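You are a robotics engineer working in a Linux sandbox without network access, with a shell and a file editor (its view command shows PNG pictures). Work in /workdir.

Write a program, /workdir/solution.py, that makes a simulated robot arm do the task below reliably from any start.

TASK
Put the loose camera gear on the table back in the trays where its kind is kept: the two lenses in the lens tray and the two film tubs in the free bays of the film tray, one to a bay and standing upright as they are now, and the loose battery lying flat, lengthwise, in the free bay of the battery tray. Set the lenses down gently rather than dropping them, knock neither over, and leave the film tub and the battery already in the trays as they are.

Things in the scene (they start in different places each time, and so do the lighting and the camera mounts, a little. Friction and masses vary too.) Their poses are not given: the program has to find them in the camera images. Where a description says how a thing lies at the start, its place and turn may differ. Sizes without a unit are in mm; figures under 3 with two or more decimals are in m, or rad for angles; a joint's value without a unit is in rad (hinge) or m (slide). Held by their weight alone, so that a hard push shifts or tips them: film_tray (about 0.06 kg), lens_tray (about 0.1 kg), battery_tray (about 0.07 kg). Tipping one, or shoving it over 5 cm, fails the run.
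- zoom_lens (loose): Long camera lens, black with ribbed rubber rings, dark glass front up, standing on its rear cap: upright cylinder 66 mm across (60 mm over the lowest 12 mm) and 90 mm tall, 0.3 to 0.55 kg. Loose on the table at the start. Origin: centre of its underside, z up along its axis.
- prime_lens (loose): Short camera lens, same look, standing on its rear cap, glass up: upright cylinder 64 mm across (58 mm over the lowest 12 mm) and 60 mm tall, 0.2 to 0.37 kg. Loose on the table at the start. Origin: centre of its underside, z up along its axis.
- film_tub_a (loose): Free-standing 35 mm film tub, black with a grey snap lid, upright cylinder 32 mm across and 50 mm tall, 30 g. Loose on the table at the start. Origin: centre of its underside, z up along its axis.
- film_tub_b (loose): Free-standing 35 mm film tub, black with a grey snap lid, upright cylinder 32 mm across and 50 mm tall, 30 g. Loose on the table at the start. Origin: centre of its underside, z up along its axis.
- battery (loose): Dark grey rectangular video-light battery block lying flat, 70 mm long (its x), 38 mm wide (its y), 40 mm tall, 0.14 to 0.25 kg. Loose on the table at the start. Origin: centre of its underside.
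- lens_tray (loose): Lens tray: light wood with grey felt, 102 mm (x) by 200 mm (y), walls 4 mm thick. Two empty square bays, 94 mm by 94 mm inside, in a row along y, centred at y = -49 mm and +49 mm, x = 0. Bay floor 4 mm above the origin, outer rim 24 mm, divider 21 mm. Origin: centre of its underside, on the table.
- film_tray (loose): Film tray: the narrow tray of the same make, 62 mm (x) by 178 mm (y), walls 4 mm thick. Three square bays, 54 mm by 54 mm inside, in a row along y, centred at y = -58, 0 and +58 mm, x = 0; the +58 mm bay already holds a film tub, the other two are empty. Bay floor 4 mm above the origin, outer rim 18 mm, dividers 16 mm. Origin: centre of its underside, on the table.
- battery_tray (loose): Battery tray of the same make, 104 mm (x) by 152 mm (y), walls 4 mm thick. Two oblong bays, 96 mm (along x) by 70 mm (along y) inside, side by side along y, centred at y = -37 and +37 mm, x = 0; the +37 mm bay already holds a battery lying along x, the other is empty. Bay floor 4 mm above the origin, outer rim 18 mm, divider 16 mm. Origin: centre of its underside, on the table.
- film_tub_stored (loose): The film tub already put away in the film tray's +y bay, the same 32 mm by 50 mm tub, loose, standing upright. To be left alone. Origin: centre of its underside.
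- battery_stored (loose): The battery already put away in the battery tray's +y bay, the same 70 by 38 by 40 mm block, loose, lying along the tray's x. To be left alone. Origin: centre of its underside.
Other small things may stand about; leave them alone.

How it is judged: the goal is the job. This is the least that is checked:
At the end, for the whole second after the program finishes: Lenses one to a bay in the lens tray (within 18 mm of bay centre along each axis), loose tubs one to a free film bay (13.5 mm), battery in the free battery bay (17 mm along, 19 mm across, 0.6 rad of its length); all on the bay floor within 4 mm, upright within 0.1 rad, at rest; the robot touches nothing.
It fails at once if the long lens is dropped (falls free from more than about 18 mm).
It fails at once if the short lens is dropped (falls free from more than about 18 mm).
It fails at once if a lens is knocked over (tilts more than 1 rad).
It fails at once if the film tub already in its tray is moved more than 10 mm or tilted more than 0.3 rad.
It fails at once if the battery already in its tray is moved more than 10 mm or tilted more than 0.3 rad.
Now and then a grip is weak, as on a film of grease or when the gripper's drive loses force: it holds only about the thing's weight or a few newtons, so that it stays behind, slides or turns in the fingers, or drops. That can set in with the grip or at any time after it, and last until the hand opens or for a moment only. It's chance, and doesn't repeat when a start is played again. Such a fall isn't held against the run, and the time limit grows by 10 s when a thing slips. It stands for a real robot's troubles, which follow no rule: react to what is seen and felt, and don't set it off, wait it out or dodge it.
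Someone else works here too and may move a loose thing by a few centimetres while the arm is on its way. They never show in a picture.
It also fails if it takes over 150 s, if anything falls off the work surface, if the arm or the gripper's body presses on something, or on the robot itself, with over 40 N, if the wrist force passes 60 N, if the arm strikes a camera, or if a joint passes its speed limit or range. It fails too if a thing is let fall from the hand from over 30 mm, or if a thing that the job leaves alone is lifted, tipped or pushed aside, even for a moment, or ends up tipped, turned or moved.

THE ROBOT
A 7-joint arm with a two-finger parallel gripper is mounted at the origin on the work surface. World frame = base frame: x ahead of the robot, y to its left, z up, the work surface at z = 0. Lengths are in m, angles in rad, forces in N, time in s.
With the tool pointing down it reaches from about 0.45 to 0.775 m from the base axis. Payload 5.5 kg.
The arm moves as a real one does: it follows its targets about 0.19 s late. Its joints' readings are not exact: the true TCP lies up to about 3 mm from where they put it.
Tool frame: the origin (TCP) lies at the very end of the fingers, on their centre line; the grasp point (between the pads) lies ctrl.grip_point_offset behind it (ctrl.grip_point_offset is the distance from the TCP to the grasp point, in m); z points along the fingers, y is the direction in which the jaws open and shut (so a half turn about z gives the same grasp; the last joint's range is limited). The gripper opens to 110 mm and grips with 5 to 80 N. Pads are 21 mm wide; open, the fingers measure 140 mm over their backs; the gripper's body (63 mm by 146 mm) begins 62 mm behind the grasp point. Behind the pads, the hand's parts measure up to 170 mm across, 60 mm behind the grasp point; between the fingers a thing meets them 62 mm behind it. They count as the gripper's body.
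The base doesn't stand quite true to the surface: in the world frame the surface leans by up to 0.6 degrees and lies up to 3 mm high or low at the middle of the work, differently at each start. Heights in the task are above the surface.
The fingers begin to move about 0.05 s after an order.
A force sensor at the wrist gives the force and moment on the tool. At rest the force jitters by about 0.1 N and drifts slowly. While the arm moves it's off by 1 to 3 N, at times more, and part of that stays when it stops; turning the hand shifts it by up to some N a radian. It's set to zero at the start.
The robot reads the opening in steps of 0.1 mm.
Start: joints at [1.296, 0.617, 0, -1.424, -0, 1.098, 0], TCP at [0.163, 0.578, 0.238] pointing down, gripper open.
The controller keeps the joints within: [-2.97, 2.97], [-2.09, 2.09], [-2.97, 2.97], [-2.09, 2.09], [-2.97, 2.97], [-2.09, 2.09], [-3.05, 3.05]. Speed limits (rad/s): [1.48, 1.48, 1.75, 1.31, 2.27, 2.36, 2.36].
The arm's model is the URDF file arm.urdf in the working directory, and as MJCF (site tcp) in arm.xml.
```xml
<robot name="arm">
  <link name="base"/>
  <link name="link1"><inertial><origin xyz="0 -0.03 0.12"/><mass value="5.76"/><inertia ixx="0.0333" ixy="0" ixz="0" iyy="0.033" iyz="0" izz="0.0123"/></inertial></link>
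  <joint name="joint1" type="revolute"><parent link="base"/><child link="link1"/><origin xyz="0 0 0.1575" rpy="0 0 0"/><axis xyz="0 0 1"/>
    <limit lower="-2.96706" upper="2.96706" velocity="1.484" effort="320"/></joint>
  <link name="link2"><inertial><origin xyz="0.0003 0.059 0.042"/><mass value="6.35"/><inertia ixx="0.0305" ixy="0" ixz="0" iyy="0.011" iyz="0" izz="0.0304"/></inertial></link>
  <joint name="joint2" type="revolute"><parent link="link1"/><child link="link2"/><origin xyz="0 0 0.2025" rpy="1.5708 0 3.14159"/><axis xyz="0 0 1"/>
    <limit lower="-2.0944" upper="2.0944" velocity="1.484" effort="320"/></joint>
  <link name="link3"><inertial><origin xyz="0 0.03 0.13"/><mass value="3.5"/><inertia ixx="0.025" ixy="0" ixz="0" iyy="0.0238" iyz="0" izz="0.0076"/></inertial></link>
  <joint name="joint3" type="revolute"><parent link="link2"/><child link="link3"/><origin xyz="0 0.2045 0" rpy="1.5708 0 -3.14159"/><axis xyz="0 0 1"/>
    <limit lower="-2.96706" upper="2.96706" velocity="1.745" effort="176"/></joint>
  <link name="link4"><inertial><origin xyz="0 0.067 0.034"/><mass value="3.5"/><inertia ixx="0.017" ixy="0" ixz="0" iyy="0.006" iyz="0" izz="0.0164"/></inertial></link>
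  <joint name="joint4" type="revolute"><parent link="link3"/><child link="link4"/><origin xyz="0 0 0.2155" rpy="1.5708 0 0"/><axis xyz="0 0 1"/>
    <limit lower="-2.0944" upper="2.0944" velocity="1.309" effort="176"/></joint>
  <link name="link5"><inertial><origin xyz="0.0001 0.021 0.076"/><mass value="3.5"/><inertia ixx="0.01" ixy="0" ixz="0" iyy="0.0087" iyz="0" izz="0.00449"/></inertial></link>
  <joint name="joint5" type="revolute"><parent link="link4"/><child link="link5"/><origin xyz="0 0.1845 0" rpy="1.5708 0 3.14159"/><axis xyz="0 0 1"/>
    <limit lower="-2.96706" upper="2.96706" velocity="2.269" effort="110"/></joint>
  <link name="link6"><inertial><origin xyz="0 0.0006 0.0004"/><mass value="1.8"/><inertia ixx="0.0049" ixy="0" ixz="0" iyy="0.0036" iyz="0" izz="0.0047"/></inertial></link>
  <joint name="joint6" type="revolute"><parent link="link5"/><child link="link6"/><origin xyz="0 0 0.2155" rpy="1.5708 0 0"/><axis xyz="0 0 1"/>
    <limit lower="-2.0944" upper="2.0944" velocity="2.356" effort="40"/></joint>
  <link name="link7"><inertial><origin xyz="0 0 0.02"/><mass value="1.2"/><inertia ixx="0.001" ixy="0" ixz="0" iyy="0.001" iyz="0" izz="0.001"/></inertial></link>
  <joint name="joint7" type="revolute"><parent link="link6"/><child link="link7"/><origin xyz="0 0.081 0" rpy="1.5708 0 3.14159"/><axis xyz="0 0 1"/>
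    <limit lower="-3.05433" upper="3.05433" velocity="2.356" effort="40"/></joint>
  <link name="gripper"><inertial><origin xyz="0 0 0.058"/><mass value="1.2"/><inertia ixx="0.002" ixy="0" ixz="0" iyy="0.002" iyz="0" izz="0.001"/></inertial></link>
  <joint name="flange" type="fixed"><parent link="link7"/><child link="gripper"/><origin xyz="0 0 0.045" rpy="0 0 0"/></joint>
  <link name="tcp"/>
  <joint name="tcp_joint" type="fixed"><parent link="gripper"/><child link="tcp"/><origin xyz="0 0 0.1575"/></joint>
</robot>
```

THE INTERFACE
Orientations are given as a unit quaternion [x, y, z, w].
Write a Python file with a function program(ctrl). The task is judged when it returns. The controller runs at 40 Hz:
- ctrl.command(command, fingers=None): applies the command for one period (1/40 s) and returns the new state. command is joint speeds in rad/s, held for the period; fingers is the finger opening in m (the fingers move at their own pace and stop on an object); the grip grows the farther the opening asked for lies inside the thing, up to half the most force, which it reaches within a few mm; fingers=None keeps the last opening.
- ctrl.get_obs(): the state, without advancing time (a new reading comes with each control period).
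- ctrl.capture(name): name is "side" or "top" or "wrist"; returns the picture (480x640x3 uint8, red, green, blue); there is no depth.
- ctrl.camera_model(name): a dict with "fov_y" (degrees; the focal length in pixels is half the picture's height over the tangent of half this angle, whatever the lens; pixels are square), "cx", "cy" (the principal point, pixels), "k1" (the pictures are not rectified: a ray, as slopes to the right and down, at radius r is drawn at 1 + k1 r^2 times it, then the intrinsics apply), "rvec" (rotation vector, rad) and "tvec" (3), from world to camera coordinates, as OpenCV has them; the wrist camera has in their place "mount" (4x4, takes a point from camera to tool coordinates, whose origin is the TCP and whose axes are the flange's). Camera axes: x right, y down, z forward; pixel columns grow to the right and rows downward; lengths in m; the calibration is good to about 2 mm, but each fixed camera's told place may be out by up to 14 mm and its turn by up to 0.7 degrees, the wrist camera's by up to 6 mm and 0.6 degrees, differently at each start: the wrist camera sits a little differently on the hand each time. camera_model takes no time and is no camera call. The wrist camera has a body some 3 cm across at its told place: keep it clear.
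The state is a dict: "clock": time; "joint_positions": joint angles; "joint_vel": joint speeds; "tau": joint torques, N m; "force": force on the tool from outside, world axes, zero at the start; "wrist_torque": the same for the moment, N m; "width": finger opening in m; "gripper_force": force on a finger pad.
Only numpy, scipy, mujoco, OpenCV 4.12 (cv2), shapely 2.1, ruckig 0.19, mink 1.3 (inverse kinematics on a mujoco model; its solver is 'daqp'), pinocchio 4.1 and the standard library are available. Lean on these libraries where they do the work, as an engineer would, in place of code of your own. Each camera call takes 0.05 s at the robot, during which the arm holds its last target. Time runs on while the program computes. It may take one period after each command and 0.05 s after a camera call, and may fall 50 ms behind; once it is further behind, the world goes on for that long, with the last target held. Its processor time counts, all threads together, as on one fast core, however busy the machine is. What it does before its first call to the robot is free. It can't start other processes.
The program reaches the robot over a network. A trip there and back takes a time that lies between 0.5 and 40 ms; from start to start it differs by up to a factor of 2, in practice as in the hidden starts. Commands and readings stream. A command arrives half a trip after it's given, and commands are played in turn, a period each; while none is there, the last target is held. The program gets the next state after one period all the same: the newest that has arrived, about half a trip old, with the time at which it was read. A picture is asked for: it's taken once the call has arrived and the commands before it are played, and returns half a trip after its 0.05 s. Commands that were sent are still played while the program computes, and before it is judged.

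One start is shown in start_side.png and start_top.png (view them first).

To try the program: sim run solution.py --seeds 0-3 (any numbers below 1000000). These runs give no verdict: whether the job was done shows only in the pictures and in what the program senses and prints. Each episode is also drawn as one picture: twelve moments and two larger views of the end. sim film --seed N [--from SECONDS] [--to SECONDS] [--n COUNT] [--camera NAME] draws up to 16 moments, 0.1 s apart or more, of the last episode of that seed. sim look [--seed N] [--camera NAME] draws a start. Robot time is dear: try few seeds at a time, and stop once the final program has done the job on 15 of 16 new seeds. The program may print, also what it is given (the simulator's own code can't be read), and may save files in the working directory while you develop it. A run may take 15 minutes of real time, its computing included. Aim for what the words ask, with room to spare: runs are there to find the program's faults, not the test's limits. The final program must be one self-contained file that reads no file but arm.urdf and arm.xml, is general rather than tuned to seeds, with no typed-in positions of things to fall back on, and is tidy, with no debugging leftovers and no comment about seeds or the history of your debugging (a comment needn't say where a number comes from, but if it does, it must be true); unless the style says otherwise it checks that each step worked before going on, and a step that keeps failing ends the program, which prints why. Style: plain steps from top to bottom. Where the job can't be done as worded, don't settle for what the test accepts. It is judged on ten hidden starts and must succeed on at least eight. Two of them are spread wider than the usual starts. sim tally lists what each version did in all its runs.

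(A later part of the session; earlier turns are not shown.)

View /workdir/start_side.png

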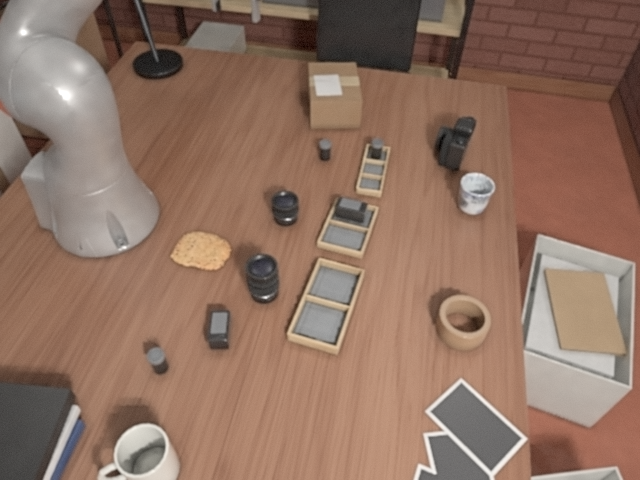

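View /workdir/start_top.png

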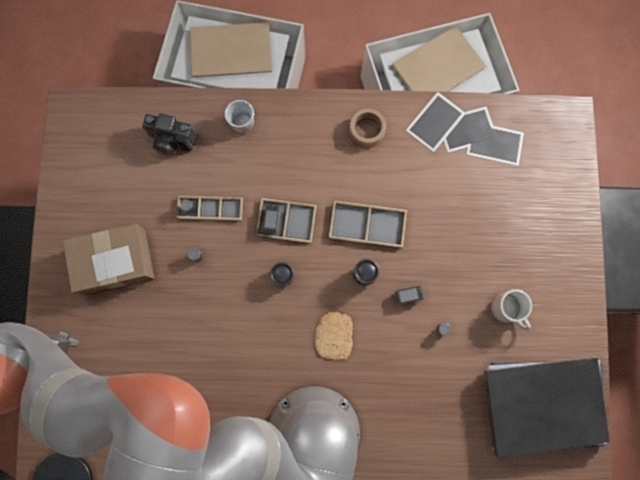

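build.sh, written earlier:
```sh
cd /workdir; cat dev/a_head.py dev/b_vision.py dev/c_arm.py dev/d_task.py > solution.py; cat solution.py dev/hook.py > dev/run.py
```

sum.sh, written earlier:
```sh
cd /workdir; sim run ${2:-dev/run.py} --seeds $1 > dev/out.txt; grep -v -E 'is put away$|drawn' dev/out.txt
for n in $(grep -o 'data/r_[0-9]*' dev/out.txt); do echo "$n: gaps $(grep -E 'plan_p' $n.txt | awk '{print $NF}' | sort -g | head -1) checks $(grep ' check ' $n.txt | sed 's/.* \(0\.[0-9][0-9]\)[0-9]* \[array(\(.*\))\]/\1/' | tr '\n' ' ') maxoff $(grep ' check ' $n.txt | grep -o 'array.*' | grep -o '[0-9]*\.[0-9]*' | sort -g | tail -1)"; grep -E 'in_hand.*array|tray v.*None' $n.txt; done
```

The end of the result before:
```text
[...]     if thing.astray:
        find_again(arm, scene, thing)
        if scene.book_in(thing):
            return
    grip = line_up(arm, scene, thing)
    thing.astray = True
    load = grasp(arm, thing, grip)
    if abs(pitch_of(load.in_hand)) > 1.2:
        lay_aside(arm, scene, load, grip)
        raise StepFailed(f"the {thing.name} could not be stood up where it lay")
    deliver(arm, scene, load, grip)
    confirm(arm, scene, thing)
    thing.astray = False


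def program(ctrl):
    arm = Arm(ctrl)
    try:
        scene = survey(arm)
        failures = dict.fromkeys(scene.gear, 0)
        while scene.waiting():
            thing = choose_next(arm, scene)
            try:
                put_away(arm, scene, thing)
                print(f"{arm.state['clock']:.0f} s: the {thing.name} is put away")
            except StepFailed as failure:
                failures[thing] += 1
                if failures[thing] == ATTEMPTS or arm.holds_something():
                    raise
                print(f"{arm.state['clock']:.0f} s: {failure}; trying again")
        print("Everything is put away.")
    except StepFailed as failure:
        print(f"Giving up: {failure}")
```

```bash
cd /workdir && sh dev/build.sh && awk 'length>120{print FILENAME": "FNR": "length}' dev/a_head.py dev/b_vision.py dev/c_arm.py dev/d_task.py; cat dev/a_head.py dev/b_vision.py
```

```bash
cd /workdir && cat dev/c_arm.py; cat dev/sum.sh
```

```bash
cd /workdir && head -c 29000 dev/d_task.py
```

```bash
cd /workdir && tail -c +29001 dev/d_task.py; sim tally
```

```text
dev/b_vision.py: 345: 121
dev/d_task.py: 48: 121
dev/d_task.py: 168: 122
"""Put the loose lenses, film tubs and battery away in their trays.

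The top camera gives a rough map of the table. The wrist camera is calibrated on the trays and then
measures everything that is grasped or set down. Heights are above the table, lengths in metres.
"""
from dataclasses import dataclass, field
from itertools import product

import cv2
import mink
import mujoco
import numpy as np
import ruckig
import shapely
from scipy.interpolate import CubicSpline
from scipy.optimize import least_squares
from scipy.spatial import ConvexHull
from scipy.spatial.transform import Rotation

cv2.setNumThreads(1)


class StepFailed(Exception):
    """A step did not work; the message says why."""


def frame(position=(0, 0, 0), yaw=0.0, pitch=0.0):
    """A 4x4 pose, turned by yaw about z and then by pitch about its own y."""
    pose = np.eye(4)
    pose[:3, :3] = Rotation.from_euler("ZY", [yaw, pitch]).as_matrix()
    pose[:3, 3] = position
    return pose


def nudge(change):
    """A 4x4 pose from a shift and a rotation vector."""
    pose = frame(change[:3])
    pose[:3, :3] = Rotation.from_rotvec(change[3:]).as_matrix()
    return pose


def apply(pose, points):
    return np.asarray(points) @ pose[:3, :3].T + pose[:3, 3]


def about(point, motion):
    """A motion carried out about a point."""
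    return frame(point) @ motion @ frame(-np.asarray(point))


def pitch_of(pose, yaw=0.0):
    """How far a pose's z axis leans towards the direction yaw."""
    return np.arctan2(pose[0, 2] * np.cos(yaw) + pose[1, 2] * np.sin(yaw), pose[2, 2])


def yaw_of(pose):
    return np.arctan2(pose[1, 0], pose[0, 0])


def bearing(point):
    return np.arctan2(point[1], point[0])


def wrap(angle, period=2 * np.pi):
    return (angle + period / 2) % period - period / 2


def grid(*axes):
    return np.stack(np.meshgrid(*axes, indexing="ij"), -1).reshape(-1, len(axes))


def span(reach, step):
    count = round(reach / step)
    return np.arange(-count, count + 1) * step


# ---------------------------------------------------------------- shapes
# Each shape says, in its own frame, how it looks from an eye. outline() gives points on its edges with
# the edges' directions. patches() gives points that are grey or black, and then two matching lists of
# points: in each pair either the first is the lighter, or only one of the two is grey.

BEVEL = 0.001
WALL = 0.004
FLOOR = 0.004


def edge(start, end, count):
    points = np.linspace(start, end, count + 2)[1:-1]
    return points, np.tile(np.subtract(end, start) / np.linalg.norm(np.subtract(end, start)), (count, 1))


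def ring(radius, z, count):
    angles = np.linspace(0, 2 * np.pi, count, endpoint=False)
    cosine, sine = np.cos(angles), np.sin(angles)
    return np.c_[radius * cosine, radius * sine, np.full(count, z)], np.c_[-sine, cosine, np.zeros(count)]


def rectangle(centre, half_x, half_y, count_x, count_y):
    x, y = np.array([half_x, 0, 0]), np.array([0, half_y, 0])
    return joined([edge(centre + s * y - x, centre + s * y + x, count_x) for s in (-1, 1)]
                  + [edge(centre + s * x - y, centre + s * x + y, count_y) for s in (-1, 1)])


def joined(edges):
    return tuple(np.vstack(part) for part in zip(*edges))


def sees_top(shape, eye, slope=0.7):
    return eye[2] - shape.height > slope * np.hypot(*eye[:2])


def dark_silhouette(shape, eye):
    """The patches of a body that is darker or greyer than its background."""
    centre = np.array([0, 0, shape.height / 2])
    sight, rays = centre - eye, shape.corners() - eye
    across = np.linalg.svd(sight[None])[2][1:]
    flat = rays @ across.T * (sight @ sight / (rays @ sight))[:, None]
    border = shapely.multipoints(flat).convex_hull.exterior
    rim = shapely.get_coordinates(shapely.line_interpolate_point(border, np.arange(24) / 24, normalized=True)) @ across
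    outwards = rim / np.linalg.norm(rim, axis=1, keepdims=True)
    return centre + 0.4 * rim[::2], centre + rim + 0.002 * outwards, centre + rim - 0.005 * outwards


@dataclass(frozen=True)
class Cylinder:
    width: float
    height: float
    grip_height: float  # of the fingertips above the underside
    foot: float  # height at which the side seems to end, seen from above
    collar: float  # depth of the lid or front ring
    recess: float  # radius of the hollow in the top

    def corners(self):
        return np.vstack([ring(self.width / 2, z, 20)[0] for z in (0, self.height)])

    def outline(self, eye):
        radius = (self.width - BEVEL) / 2
        top, bottom = ring(radius, self.height, 48), ring(radius - BEVEL, self.foot, 32)
        near_top, near_bottom = (points[:, :2] @ eye[:2] > radius ** 2 for points, _ in (top, bottom))
        if sees_top(self, eye):
            top[0][near_top, 2] -= self.collar
            edges = [top, ring(self.recess, self.height, 24)]
        else:
            collar = ring(radius, self.height - self.collar, 48)
            edges = [tuple(part[near_top | (eye[2] > self.height)] for part in top),
                     tuple(part[near_top] for part in collar)]
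        edges.append(tuple(part[near_bottom | (eye[2] < 0)] for part in bottom))
        distance = np.hypot(*eye[:2])
        if distance > 1.3 * radius:
            count = int(16 * (distance / np.linalg.norm(eye)) ** 1.3) + 1
            for side in (-1, 1):
                angle = np.arctan2(eye[1], eye[0]) + side * np.arccos(radius / distance)
                x, y = (radius - BEVEL / 2) * np.array([np.cos(angle), np.sin(angle)])
                edges.append(edge((x, y, self.foot), (x, y, self.height), count))
        return joined(edges)


class Lens(Cylinder):
    def patches(self, eye):
        grey, light, dark = dark_silhouette(self, eye)
        return ring(0.7 * self.recess, self.height, 12)[0] if sees_top(self, eye) else grey, light, dark


class Tub(Cylinder):
    def patches(self, eye):
        radius = self.width / 2
        if sees_top(self, eye):
            lid, around = (ring(radius + step, self.height, 24)[0] for step in (-0.003, 0.003))
            around[around[:, :2] @ eye[:2] > radius ** 2, 2] -= self.collar
            return lid[::2], lid, around
        grey, light, dark = dark_silhouette(self, eye)
        lid = ring(radius, self.height - self.collar / 2, 48)[0]
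        lid = lid[np.argsort(lid @ eye)[-12:]]
        neck, base = lid - [0, 0, 0.012], lid - [0, 0, self.height - 0.01]
        return np.vstack([grey, lid, base]), np.vstack([light, lid, lid]), np.vstack([dark, neck, base])


@dataclass(frozen=True)
class Battery:
    length: float
    width: float
    height: float
    grip_height: float

    def corners(self):
        return grid([-0.5, 0.5], [-0.5, 0.5], [0, 1]) * [self.length, self.width, self.height]

    def label(self, margin):
        """The border of the pale label, which lies a little off centre on the top."""
        return rectangle(np.array([0.0035, 0, self.height]), 0.0232 + margin, 0.0145 + margin, 12, 8)

    def outline(self, eye):
        half = np.array([self.length / 2 - BEVEL, self.width / 2 - BEVEL, self.height / 2])
        centre, axes = np.array([0, 0, half[2]]), np.diag(half)
        sight = (eye - centre) / np.linalg.norm(eye - centre)
        edges = [self.label(0)] if sees_top(self, eye, 0.15) else []
        for along, a, b in product(range(3), (-1, 1), (-1, 1)):
            i, j = (along + 1) % 3, (along + 2) % 3
            if a * (eye - centre)[i] > half[i] or b * (eye - centre)[j] > half[j]:
                middle = centre + a * axes[i] + b * axes[j]
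                count = int(300 * half[along] * np.sqrt(1 - sight[along] ** 2)) + 1
                edges.append(edge(middle - axes[along], middle + axes[along], count))
        return joined(edges)

    def patches(self, eye):
        if sees_top(self, eye):
            label, border = (self.label(margin)[0][::2] for margin in (-0.0025, 0.002))
            ends = grid([-0.031, 0.031], span(0.012, 0.006), [self.height])
            return np.vstack([label[::2], ends]), label, border
        grey, light, dark = dark_silhouette(self, eye)
        if not sees_top(self, eye, 0.15):
            return grey, light, dark
        label = self.label(-0.006)[0][:24]
        return grey, np.vstack([light, label]), np.vstack([dark, grey, grey])


@dataclass(frozen=True)
class TrayShape:
    bay_size: tuple
    bay_ys: tuple
    height: float
    divider_height: float

    @property
    def half(self):
        return np.array([self.bay_size[0] / 2 + WALL, self.bay_ys[-1] + self.bay_size[1] / 2 + WALL])

    def corners(self):
        return grid([-1, 1], [-1, 1], [0, 1]) * [*self.half, self.height]

    def outline(self, eye):
        """The centre lines of the walls' tops."""
        x, y = self.half - WALL / 2
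        edges = [rectangle(np.array([0, 0, self.height]), x, y, 12, 24)]
        for between in np.add(self.bay_ys[1:], self.bay_ys[:-1]) / 2:
            edges.append(edge((-x, between, self.divider_height), (x, between, self.divider_height), 12))
        return joined(edges)

    def patches(self, eye):
        felt = np.vstack([grid([-0.3, 0.3], [-0.3, 0.3], [0]) * [*self.bay_size, 0] + [0, y, FLOOR]
                          for y in self.bay_ys])
        rim, inside = (rectangle(np.array([0, 0, self.height]), *(self.half - inset), 5, 8)[0]
                       for inset in (WALL / 2, 3 * WALL))
        return felt, rim, inside

    def far_edges(self, eye):
        """The side of each wall's top that faces away from the eye, where no lit wall face adjoins it."""
        points, along = self.outline(eye)
        across = np.cross(along, [0, 0, 1])
        across *= np.sign(np.sum((points - eye) * across, 1))[:, None]
        return points + across * WALL / 2, along, across


ZOOM_LENS = Lens(0.066, 0.090, grip_height=0.044, foot=0.005, collar=0.002, recess=0.0275)
PRIME_LENS = Lens(0.064, 0.060, grip_height=0.030, foot=0.005, collar=0.002, recess=0.0265)
LENSES = (ZOOM_LENS, PRIME_LENS)
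FILM_TUB = Tub(0.032, 0.050, grip_height=0.025, foot=0.0, collar=0.007, recess=0.012)
BATTERY = Battery(0.070, 0.038, 0.040, grip_height=0.021)
LENS_TRAY = TrayShape((0.094, 0.094), (-0.049, 0.049), 0.024, 0.021)
FILM_TRAY = TrayShape((0.054, 0.054), (-0.058, 0.0, 0.058), 0.018, 0.016)
BATTERY_TRAY = TrayShape((0.096, 0.070), (-0.037, 0.037), 0.018, 0.016)


def centre_of(shape, pose):
    return apply(pose, [0, 0, shape.height / 2])


@dataclass(eq=False)
class Thing:
    name: str
    shape: object
    pose: np.ndarray
    astray: bool = False  # it may have fallen, so neither its place nor its tilt is known

    @property
    def centre(self):
        return centre_of(self.shape, self.pose)

    @property
    def tilt(self):
        return np.arccos(np.clip(self.pose[2, 2], -1, 1))

    @property
    def upright(self):
        return self.tilt < 0.01

    @property
    def top(self):
        return self.corners()[:, 2].max()

    def corners(self):
        return apply(self.pose, self.shape.corners())

    def footprint(self):
        return shapely.MultiPoint(self.corners()[:, :2]).convex_hull


# ---------------------------------------------------------------- pictures

@dataclass
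class Calibration:
    """The error of a camera's mount, and the table's height and lean in the robot's frame."""
    mount: np.ndarray = field(default_factory=lambda: np.eye(4))
    table: np.ndarray = field(default_factory=lambda: np.zeros(3))

    def table_height(self, points):
        return self.table[0] + self.table[1] * (points[..., 0] - 0.6) + self.table[2] * points[..., 1]


def sample(image, pixels):
    """The image at the given pixels, and zero outside it."""
    rows = pixels.reshape(-1, pixels.shape[-2], 2).astype(np.float32)
    values = cv2.remap(image, rows, None, cv2.INTER_LINEAR)
    return values.reshape(pixels.shape[:-1] + image.shape[2:])


class View:
    """A picture, the place it was taken from, and the colour and edge maps made from it."""

    def __init__(self, picture, model, told_pose, calibration):
        self.model, self.told_pose, self.calibration = model, told_pose, calibration
        self.focal = picture.shape[0] / 2 / np.tan(np.radians(model["fov_y"]) / 2)
        self.visible = np.ones(picture.shape[:2], np.float32)
        self.colour = cv2.GaussianBlur(picture.astype(np.float32), (0, 0), 0.8)
        red, green, blue = cv2.split(self.colour)
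        self.pale_wood = red + green - blue
        self.tone = np.log(green + 10)
        # The table is brown and fills most of any picture; the gear and the felt are grey or black.
        redness = (red - green) / np.sqrt(red + green + 10)
        table_redness = max(float(np.percentile(redness[::4, ::4], 60)), 1.3)
        self.grey = np.clip((0.6 - redness / table_redness) / 0.3, 0, 1)
        dx, dy = (cv2.Sobel(self.colour, cv2.CV_32F, *order, scale=1 / 8) for order in ((1, 0), (0, 1)))
        mean = np.full((1, 3), 1 / 3)
        xx, yy, xy = (cv2.transform(part, mean) for part in (dx * dx, dy * dy, dx * dy))
        self.tensor = cv2.merge([yy - xx, -2 * xy, xx + yy])

    @property
    def pose(self):
        return self.told_pose @ self.calibration.mount

    def project(self, points):
        points = np.array(points, float)
        points[..., 2] += self.calibration.table_height(points)
        pose = self.pose
        local = (points - pose[:3, 3]) @ pose[:3, :3]
        depth = np.maximum(local[..., 2], 0.01)
        x, y = local[..., 0] / depth, local[..., 1] / depth
        scale = self.focal * (1 + self.model["k1"] * np.minimum(x * x + y * y, 1))
        return np.stack([x * scale + self.model["cx"], y * scale + self.model["cy"]], -1)

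    def rays(self, pixels):
        drawn = (pixels - [self.model["cx"], self.model["cy"]]) / self.focal
        slopes = cv2.undistortPoints(drawn[:, None], np.eye(3), np.array([self.model["k1"], 0, 0, 0]))[:, 0]
        return np.c_[slopes, np.ones(len(slopes))] @ self.pose[:3, :3].T

    def direction(self, points, along):
        step = self.project(points + 1e-3 * along) - self.project(points)
        return step / (np.linalg.norm(step, axis=-1, keepdims=True) + 1e-9)

    def eye_in(self, pose):
        return apply(np.linalg.inv(pose), self.pose[:3, 3])

    def covers(self, thing):
        """The share of a thing's outline that is in plain view."""
        points, _ = thing.shape.outline(self.eye_in(thing.pose))
        return sample(self.visible, self.project(apply(thing.pose, points))).mean()

    def silhouette(self, corners):
        """The pixels that a convex body covers."""
        hull = cv2.convexHull(self.project(corners).round().astype(np.int32))
        return cv2.fillConvexPoly(np.zeros(self.visible.shape, np.uint8), hull, 1) > 0

    def hide(self, corners):
        self.visible[self.silhouette(corners)] = 0

    def discount(self, tray):
        """Wipe out the edges of a tray's walls, so that nothing else is matched to them."""
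        wood = self.silhouette(tray.corners()) & (self.grey < 0.5)
< truncated lines 382-414 >
...in. Returns the best pose and its score.

    Surfaces tell what a thing is and edges tell where it is; surface_weight is the surfaces' say in the choice.
    """
    by_edges, by_surfaces = np.zeros((2, len(poses), len(shifts)))
    for view in views:
        distance = np.linalg.norm(view.eye_in(poses[0]) - [0, 0, shape.height])
        edges, surfaces = view.evidence(max(0.5 * grain * view.focal / distance, 1.0))
        by_edges += [edge_scores(view, edges, shape, pose, shifts) for pose in poses]
        if surface_weight:
            by_surfaces += [surface_scores(view, surfaces, shape, pose, shifts) for pose in poses]
    best = np.unravel_index(np.argmax(by_edges + surface_weight * by_surfaces), by_edges.shape)
    return frame(shifts[best[1]]) @ poses[best[0]], (by_edges[best] + by_surfaces[best]) / (1.4 * len(views))


def search(view, shape, pose, reach, turn=0.0):
    """Slide and turn a shape over the table around a pose, coarse to fine, to where it fits the picture."""
    def narrow_down(pose, reach, turn, turn_step):
        for step, surface_weight in ((0.003, 1), (0.001, 0.25), (0.0004, 0.25)):
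            poses = [about(pose[:3, 3], frame(yaw=angle)) @ pose for angle in span(turn, turn_step)]
            shifts = grid(span(reach, step), span(reach, step), [0])
            pose, score = best_match([view], shape, poses, shifts, step, surface_weight)
            reach, turn, turn_step = 1.7 * step, min(turn, turn_step), turn_step / 3
        return pose, score

    if shape is BATTERY:
        fits = [narrow_down(pose @ frame(yaw=end), reach, turn, 0.12) for end in (0, np.pi)]
        return max(fits, key=lambda fit: fit[1])
    return narrow_down(pose, reach, turn, 0.04)


def search_fallen(view, shape, spots):
    """The best match at any of the spots for each way in which a shape can rest on the table, best first."""
    tips = [(0, 0), (0, np.pi / 2)] + [(np.pi / 2, 0)] * (shape is BATTERY)
    middle, fits = spots.mean(0), []
    for tip in tips:
        resting = nudge(np.r_[0, 0, 0, tip, 0]) @ frame((0, 0, -shape.height / 2))
        centre = middle - [0, 0, apply(resting, shape.corners())[:, 2].min()]
        yaws = np.arange(24) * np.pi / 12 if shape is BATTERY or any(tip) else [0]
        poses = [frame(centre, yaw) @ resting for yaw in yaws]
        pose, score = best_match([view], shape, poses, spots - middle, 0.005, 1)
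        fits.append((pose, score))
        if len(yaws) > 1:  # one picture does not settle which end is which
            fits.append((about(centre_of(shape, pose), frame(yaw=np.pi)) @ pose, score))
    return sorted(fits, key=lambda fit: -fit[1])


def refine(views, shape, pose, may_tilt):
    """Move and turn a shape to where it fits several pictures, either freely or keeping it level."""
    for step, turn in ((0.004, 0.2), (0.003, 0.15), (0.002, 0.1), (0.001, 0.06), (0.0007, 0.03)):
        steps, signs = span(2 * step, step), [0, -1, 1]
        if may_tilt:
            axes, shifts = grid(signs, signs, signs if shape is BATTERY else [0]) @ pose[:3, :3].T, grid(*[steps] * 3)
        else:
            axes, shifts = grid([0], [0], signs), grid(steps, steps, [0])
        poses = [about(centre_of(shape, pose), nudge(np.r_[0, 0, 0, turn * axis])) @ pose for axis in axes]
        pose, score = best_match(views, shape, poses, shifts, step, 0.5)
    sunk = max(-0.003 - apply(pose, shape.corners())[:, 2].min(), 0)
    return pose, score - 15 * sunk


def label_end_is_right(view, pose):
    """Whether a battery on its side shows the label on the face towards the camera just when its pose says so."""
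    top_faces_us = view.eye_in(pose)[2] > BATTERY.height / 2
    middle, ends = (grid(xs, span(0.008, 0.004), [BATTERY.height * top_faces_us])
                    for xs in (span(0.012, 0.006), [-0.031, 0.031]))
    middle, ends = (np.median(sample(view.tone, view.project(apply(pose, part)))) for part in (middle, ends))
    return (middle - ends > 0.2) == top_faces_us


class Imprint:
    """The edges that one picture shows on a held thing, laid onto its shape, to follow it in the fingers."""

    def __init__(self, view, shape, pose):
        self.height, self.patches = shape.height, shape.patches
        cosine, sine, energy = cv2.split(cv2.GaussianBlur(view.tensor, (0, 0), 1))
        area = view.silhouette(apply(pose, shape.corners()))
        strength = np.hypot(cosine, sine) * area * view.visible * (energy >= cv2.blur(energy, (5, 5)))
        rows, columns = np.unravel_index(np.argsort(strength, axis=None)[-2400::10], strength.shape)
        angles = np.arctan2(sine[rows, columns], cosine[rows, columns]) / 2
        pixels, steps = np.c_[columns, rows], np.c_[np.cos(angles), np.sin(angles)]
        starts, ends = (self.on_surface(view, shape, pose, spots) for spots in (pixels, pixels + steps))
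        hits = np.isfinite(starts[:, 0] + ends[:, 0])
        along = ends[hits] - starts[hits]
        self.edges = joined([shape.outline(view.eye_in(pose)),
                             (starts[hits], along / np.linalg.norm(along, axis=1, keepdims=True))])

    @staticmethod
    def on_surface(view, shape, pose, pixels):
        """Where the pixels' rays enter the shape; NaN for rays that miss it."""
        eye, faces = view.eye_in(pose), ConvexHull(shape.corners()).equations
        rays = view.rays(pixels) @ pose[:3, :3]
        slopes = rays @ faces[:, :3].T
        depths = -(faces[:, :3] @ eye + faces[:, 3] + 0.5 * BEVEL) / slopes
        enter, leave = np.where(slopes < 0, depths, 0).max(1), np.where(slopes > 0, depths, 9).min(1)
        return eye + rays * np.where(enter < leave, enter, np.nan)[:, None]

    def outline(self, eye):
        return self.edges

    def follow(self, view, pose, grasp, longest_slide):
        """The thing's new pose if it has slid or turned about the grasp frame, or else None."""
        def match(pose, angles, along_x, along_z):
            poses = [grasp @ frame(pitch=angle) @ np.linalg.inv(grasp) @ pose for angle in angles]
            return best_match([view], self, poses, grid(along_x, [0], along_z) @ grasp[:3, :3].T, 0.0005, 1)

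        def polish(pose):
            return match(pose, span(0.02, 0.02), span(0.001, 0.0005), span(0.002, 0.001))

        # A thing hangs below the pads, so it slides more readily than it turns.
        best_pose, best_score = None, polish(pose)[1] + 0.05
        slides = np.arange(0.002, -longest_slide - 0.003, -0.002)
        for angles, handicap in (([0], 0), (span(0.45, 0.05), 0.06)):
            moved, score = polish(match(pose, angles, span(0.008, 0.001), slides)[0])
            if score - handicap > best_score:
                best_pose, best_score = moved, score - handicap
        return best_pose


def rim_pixels(view, shape, pose, reach):
    """Find a tray's rim near where a pose puts it: model points, their pixels and the normals there."""
    points, along, across = shape.far_edges(view.eye_in(pose))
    placed = apply(pose, points)
    normals = view.direction(placed, along @ pose[:3, :3].T) @ [[0, 1], [-1, 0]]
    normals *= np.sign(np.sum(normals * view.direction(placed, across @ pose[:3, :3].T), 1))[:, None]
    lines = view.project(placed)[:, None] + span(reach, 0.5)[:, None] * normals[:, None]
    drop = -np.gradient(sample(view.pale_wood, lines), axis=1)
    found = (sample(view.visible, lines).min(1) > 0.99) & (drop.max(1) > 4)
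    pixels = lines[np.arange(len(lines)), drop.argmax(1)]
    return points[found], pixels[found], normals[found]


def rim_errors(view, pose, rim):
    points, pixels, normals = rim
    return np.sum((view.project(apply(pose, points)) - pixels) * normals, 1)


def calibrate(calibration, trays, sightings):
    """Fit the camera mount, the table plane and the trays to (view, tray, rough pose) sightings.

    Returns the median error left, in pixels.
    """
    spread = np.array([0.003] * 3 + [0.006] * 3 + [0.002, 0.006, 0.006])

    def errors(values):
        calibration.mount, calibration.table = nudge(values[:6]), values[6:9]
        for tray, (x, y, yaw) in zip(trays, values[9:].reshape(-1, 3)):
            tray.pose = frame((x, y, 0), yaw)
        parts = [rim_errors(view, tray.pose, rim) for (view, tray, _), rim in zip(sightings, rims)]
        return np.concatenate(parts + [2 * values[:9] / spread])

    rims = [rim_pixels(view, tray.shape, pose, 9) for view, tray, pose in sightings]
    values = np.concatenate([np.zeros(9)] + [[*tray.pose[:2, 3], yaw_of(tray.pose)] for tray in trays])
    for _ in range(2):
        values = least_squares(errors, values, loss="soft_l1", x_scale=0.01, ftol=1e-4, max_nfev=30).x
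        left = np.median(np.abs(errors(values)))
        rims = [rim_pixels(view, tray.shape, tray.pose, 4) for view, tray, _ in sightings]
    return left


def correct_camera(view, seen_as, trays):
    """Move a fixed camera so that the trays' true poses fall on the pixels at which it saw them."""
    pixels = view.project(np.vstack([tray.corners() for tray in seen_as]))
    corners = np.vstack([tray.corners() for tray in trays])

    def errors(values):
        view.calibration.mount = nudge(values)
        return np.r_[(view.project(corners) - pixels).ravel(), 2 * values / 0.008]

    errors(least_squares(errors, np.zeros(6), x_scale=0.01).x)


def measure_tray(view, tray, reach, points):
    """Update a tray's pose if enough points of its rim show, in both directions. Returns whether they do."""
    pose, _ = search(view, tray.shape, tray.pose, reach, 5 * reach)
    for pixels in (10, 5):
        rim = rim_pixels(view, tray.shape, pose, pixels)
        if len(rim[0]) < points:
            return False
        fit = least_squares(lambda v: rim_errors(view, pose @ frame((v[0], v[1], 0), v[2]), rim),
                            np.zeros(3), loss="soft_l1", x_scale=0.01, ftol=1e-4)
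        pose = pose @ frame((*fit.x[:2], 0), fit.x[2])
    close = np.abs(fit.fun) < 2
    on_long_wall = np.abs(rim[0][:, 0]) > tray.shape.half[0] - WALL - 1e-6
    if close.mean() < 0.7 or (close & on_long_wall).sum() < 6 or (close & ~on_long_wall).sum() < 4:
        return False
    tray.pose = pose
    return True


# ---------------------------------------------------------------- the map from the top camera

DISC = cv2.getStructuringElement(cv2.MORPH_ELLIPSE, (5, 5))


class TopMap:
    """The top picture redrawn on a grid over the table. Each find is struck off the map."""

    def __init__(self, view):
        self.view = view
        self.unclaimed = view.visible.copy()
        red, green, blue = cv2.split(cv2.GaussianBlur(view.colour, (0, 0), 0.9))
        hue = (green - blue) / np.maximum(red - blue, 8)
        work_area = view.project(grid(np.linspace(0.35, 0.75, 30), np.linspace(-0.45, 0.45, 60), [0]))
        hue -= np.median(sample(hue, work_area))
        table = ((np.abs(hue) < 0.03) & (view.grey == 0)).astype(np.float32)
        self.hue = hue - cv2.blur(hue * table, (71, 71)) / (cv2.blur(table, (71, 71)) + 0.01)
        self.grey = np.maximum(view.grey, np.clip((-self.hue - 0.15) / 0.1, 0, 1))
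        self.brightness = green / np.median(sample(green, work_area))

    @staticmethod
    def cells(size, height):
        xs, ys = np.arange(0.1, 0.96, size), np.arange(-0.75, 0.75, size)
        return grid(xs, ys, [height]).reshape(len(xs), len(ys), 3)

    def claim(self, corners):
        self.unclaimed[cv2.dilate(self.view.silhouette(corners).astype(np.uint8), DISC) > 0] = 0

    def best_place(self, shape, body, inside, around, size, yaws):
        """Where the body map best fills the area inside, with the least grey in the area around."""
        cells = self.cells(size, shape.height * (0.5 if isinstance(shape, TrayShape) else 0.8))
        pixels, radii = self.view.project(cells), np.hypot(cells[..., 0], cells[..., 1])
        body, grey = sample(body * self.unclaimed, pixels), sample(self.grey * self.unclaimed, pixels)
        out_of_reach = (radii < 0.33) | (radii > 0.84) | (cells[..., 0] < 0.35 * radii)
        axis = span(shapely.minimum_bounding_radius(around), size)
        weight = 1 if isinstance(shape, TrayShape) else 1.6
        best_pose, best_score = None, -np.inf
        for yaw in yaws:
            points = apply(frame(yaw=-yaw), grid(axis, axis, [0]))[:, :2]
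            filled, clear = (shapely.contains_xy(area, points).reshape(len(axis), -1).astype(np.float32)
                             for area in (inside, around))
            scores = cv2.filter2D(body, -1, filled / filled.sum()) - cv2.filter2D(grey, -1, weight * clear / clear.sum())
            scores[out_of_reach] = -1
            index = np.unravel_index(np.argmax(scores), scores.shape)
            if scores[index] > best_score:
                best_pose, best_score = frame((*cells[index][:2], 0), yaw), scores[index]
        return best_pose, best_score

    def find(self, name, shape):
        """Trays show as grey bays between walls; gear shows as a dim grey patch with table around it."""
        outline, body = Thing(name, shape, np.eye(4)).footprint(), self.grey
        if isinstance(shape, TrayShape):
            x, y = np.array(shape.bay_size) / 2
            inside = shapely.union_all([shapely.box(-x, bay - y, x, bay + y) for bay in shape.bay_ys])
            around = outline.buffer(0.004) - inside
        else:
            inside, around = outline, outline.buffer(0.016) - outline.buffer(0.003)
            brightest = 1.0 if shape in LENSES else 1.25
            body = body * np.clip(1 + 3 * (brightest - self.brightness), 0, 1)
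        yaws = [0]
        if not isinstance(shape, Cylinder):
            rough, _ = self.best_place(shape, body, inside, around, 0.006, span(np.pi / 2, 0.15))
            yaws = yaw_of(rough) + span(0.1, 0.05)
        pose, score = self.best_place(shape, body, inside, around, 0.0025, yaws)
        if score < 0.3:
            raise StepFailed(f"the top camera does not show the {name}")
        thing = Thing(name, shape, pose)
        self.claim(thing.corners())
        return thing

    def clutter(self):
        """Outlines of everything else that does not have the table's colour."""
        cells = self.cells(0.0025, 0)
        pixels = self.view.project(cells)
        unclaimed = cv2.erode(self.unclaimed, np.ones((5, 5)))
        sure = (self.grey > 0.7) | (np.abs(self.hue) > 0.07)
        sure, likely = (sample(mask * unclaimed, pixels).round().astype(np.uint8)
                        for mask in (sure, sure | (self.hue > 0.022)))
        likely[np.hypot(cells[..., 0], cells[..., 1]) > 0.92] = 0
        count, labels = cv2.connectedComponents(cv2.morphologyEx(likely, cv2.MORPH_OPEN, np.ones((5, 5))))
        return [shapely.multipoints(cells[labels == label][:, :2]).convex_hull.simplify(0.001)
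                for label in range(1, count) if sure[labels == label].sum() > 40]


def fixed_camera_pose(model):
    return np.linalg.inv(nudge(np.r_[np.ravel(model["tvec"]), np.ravel(model["rvec"])]))
```

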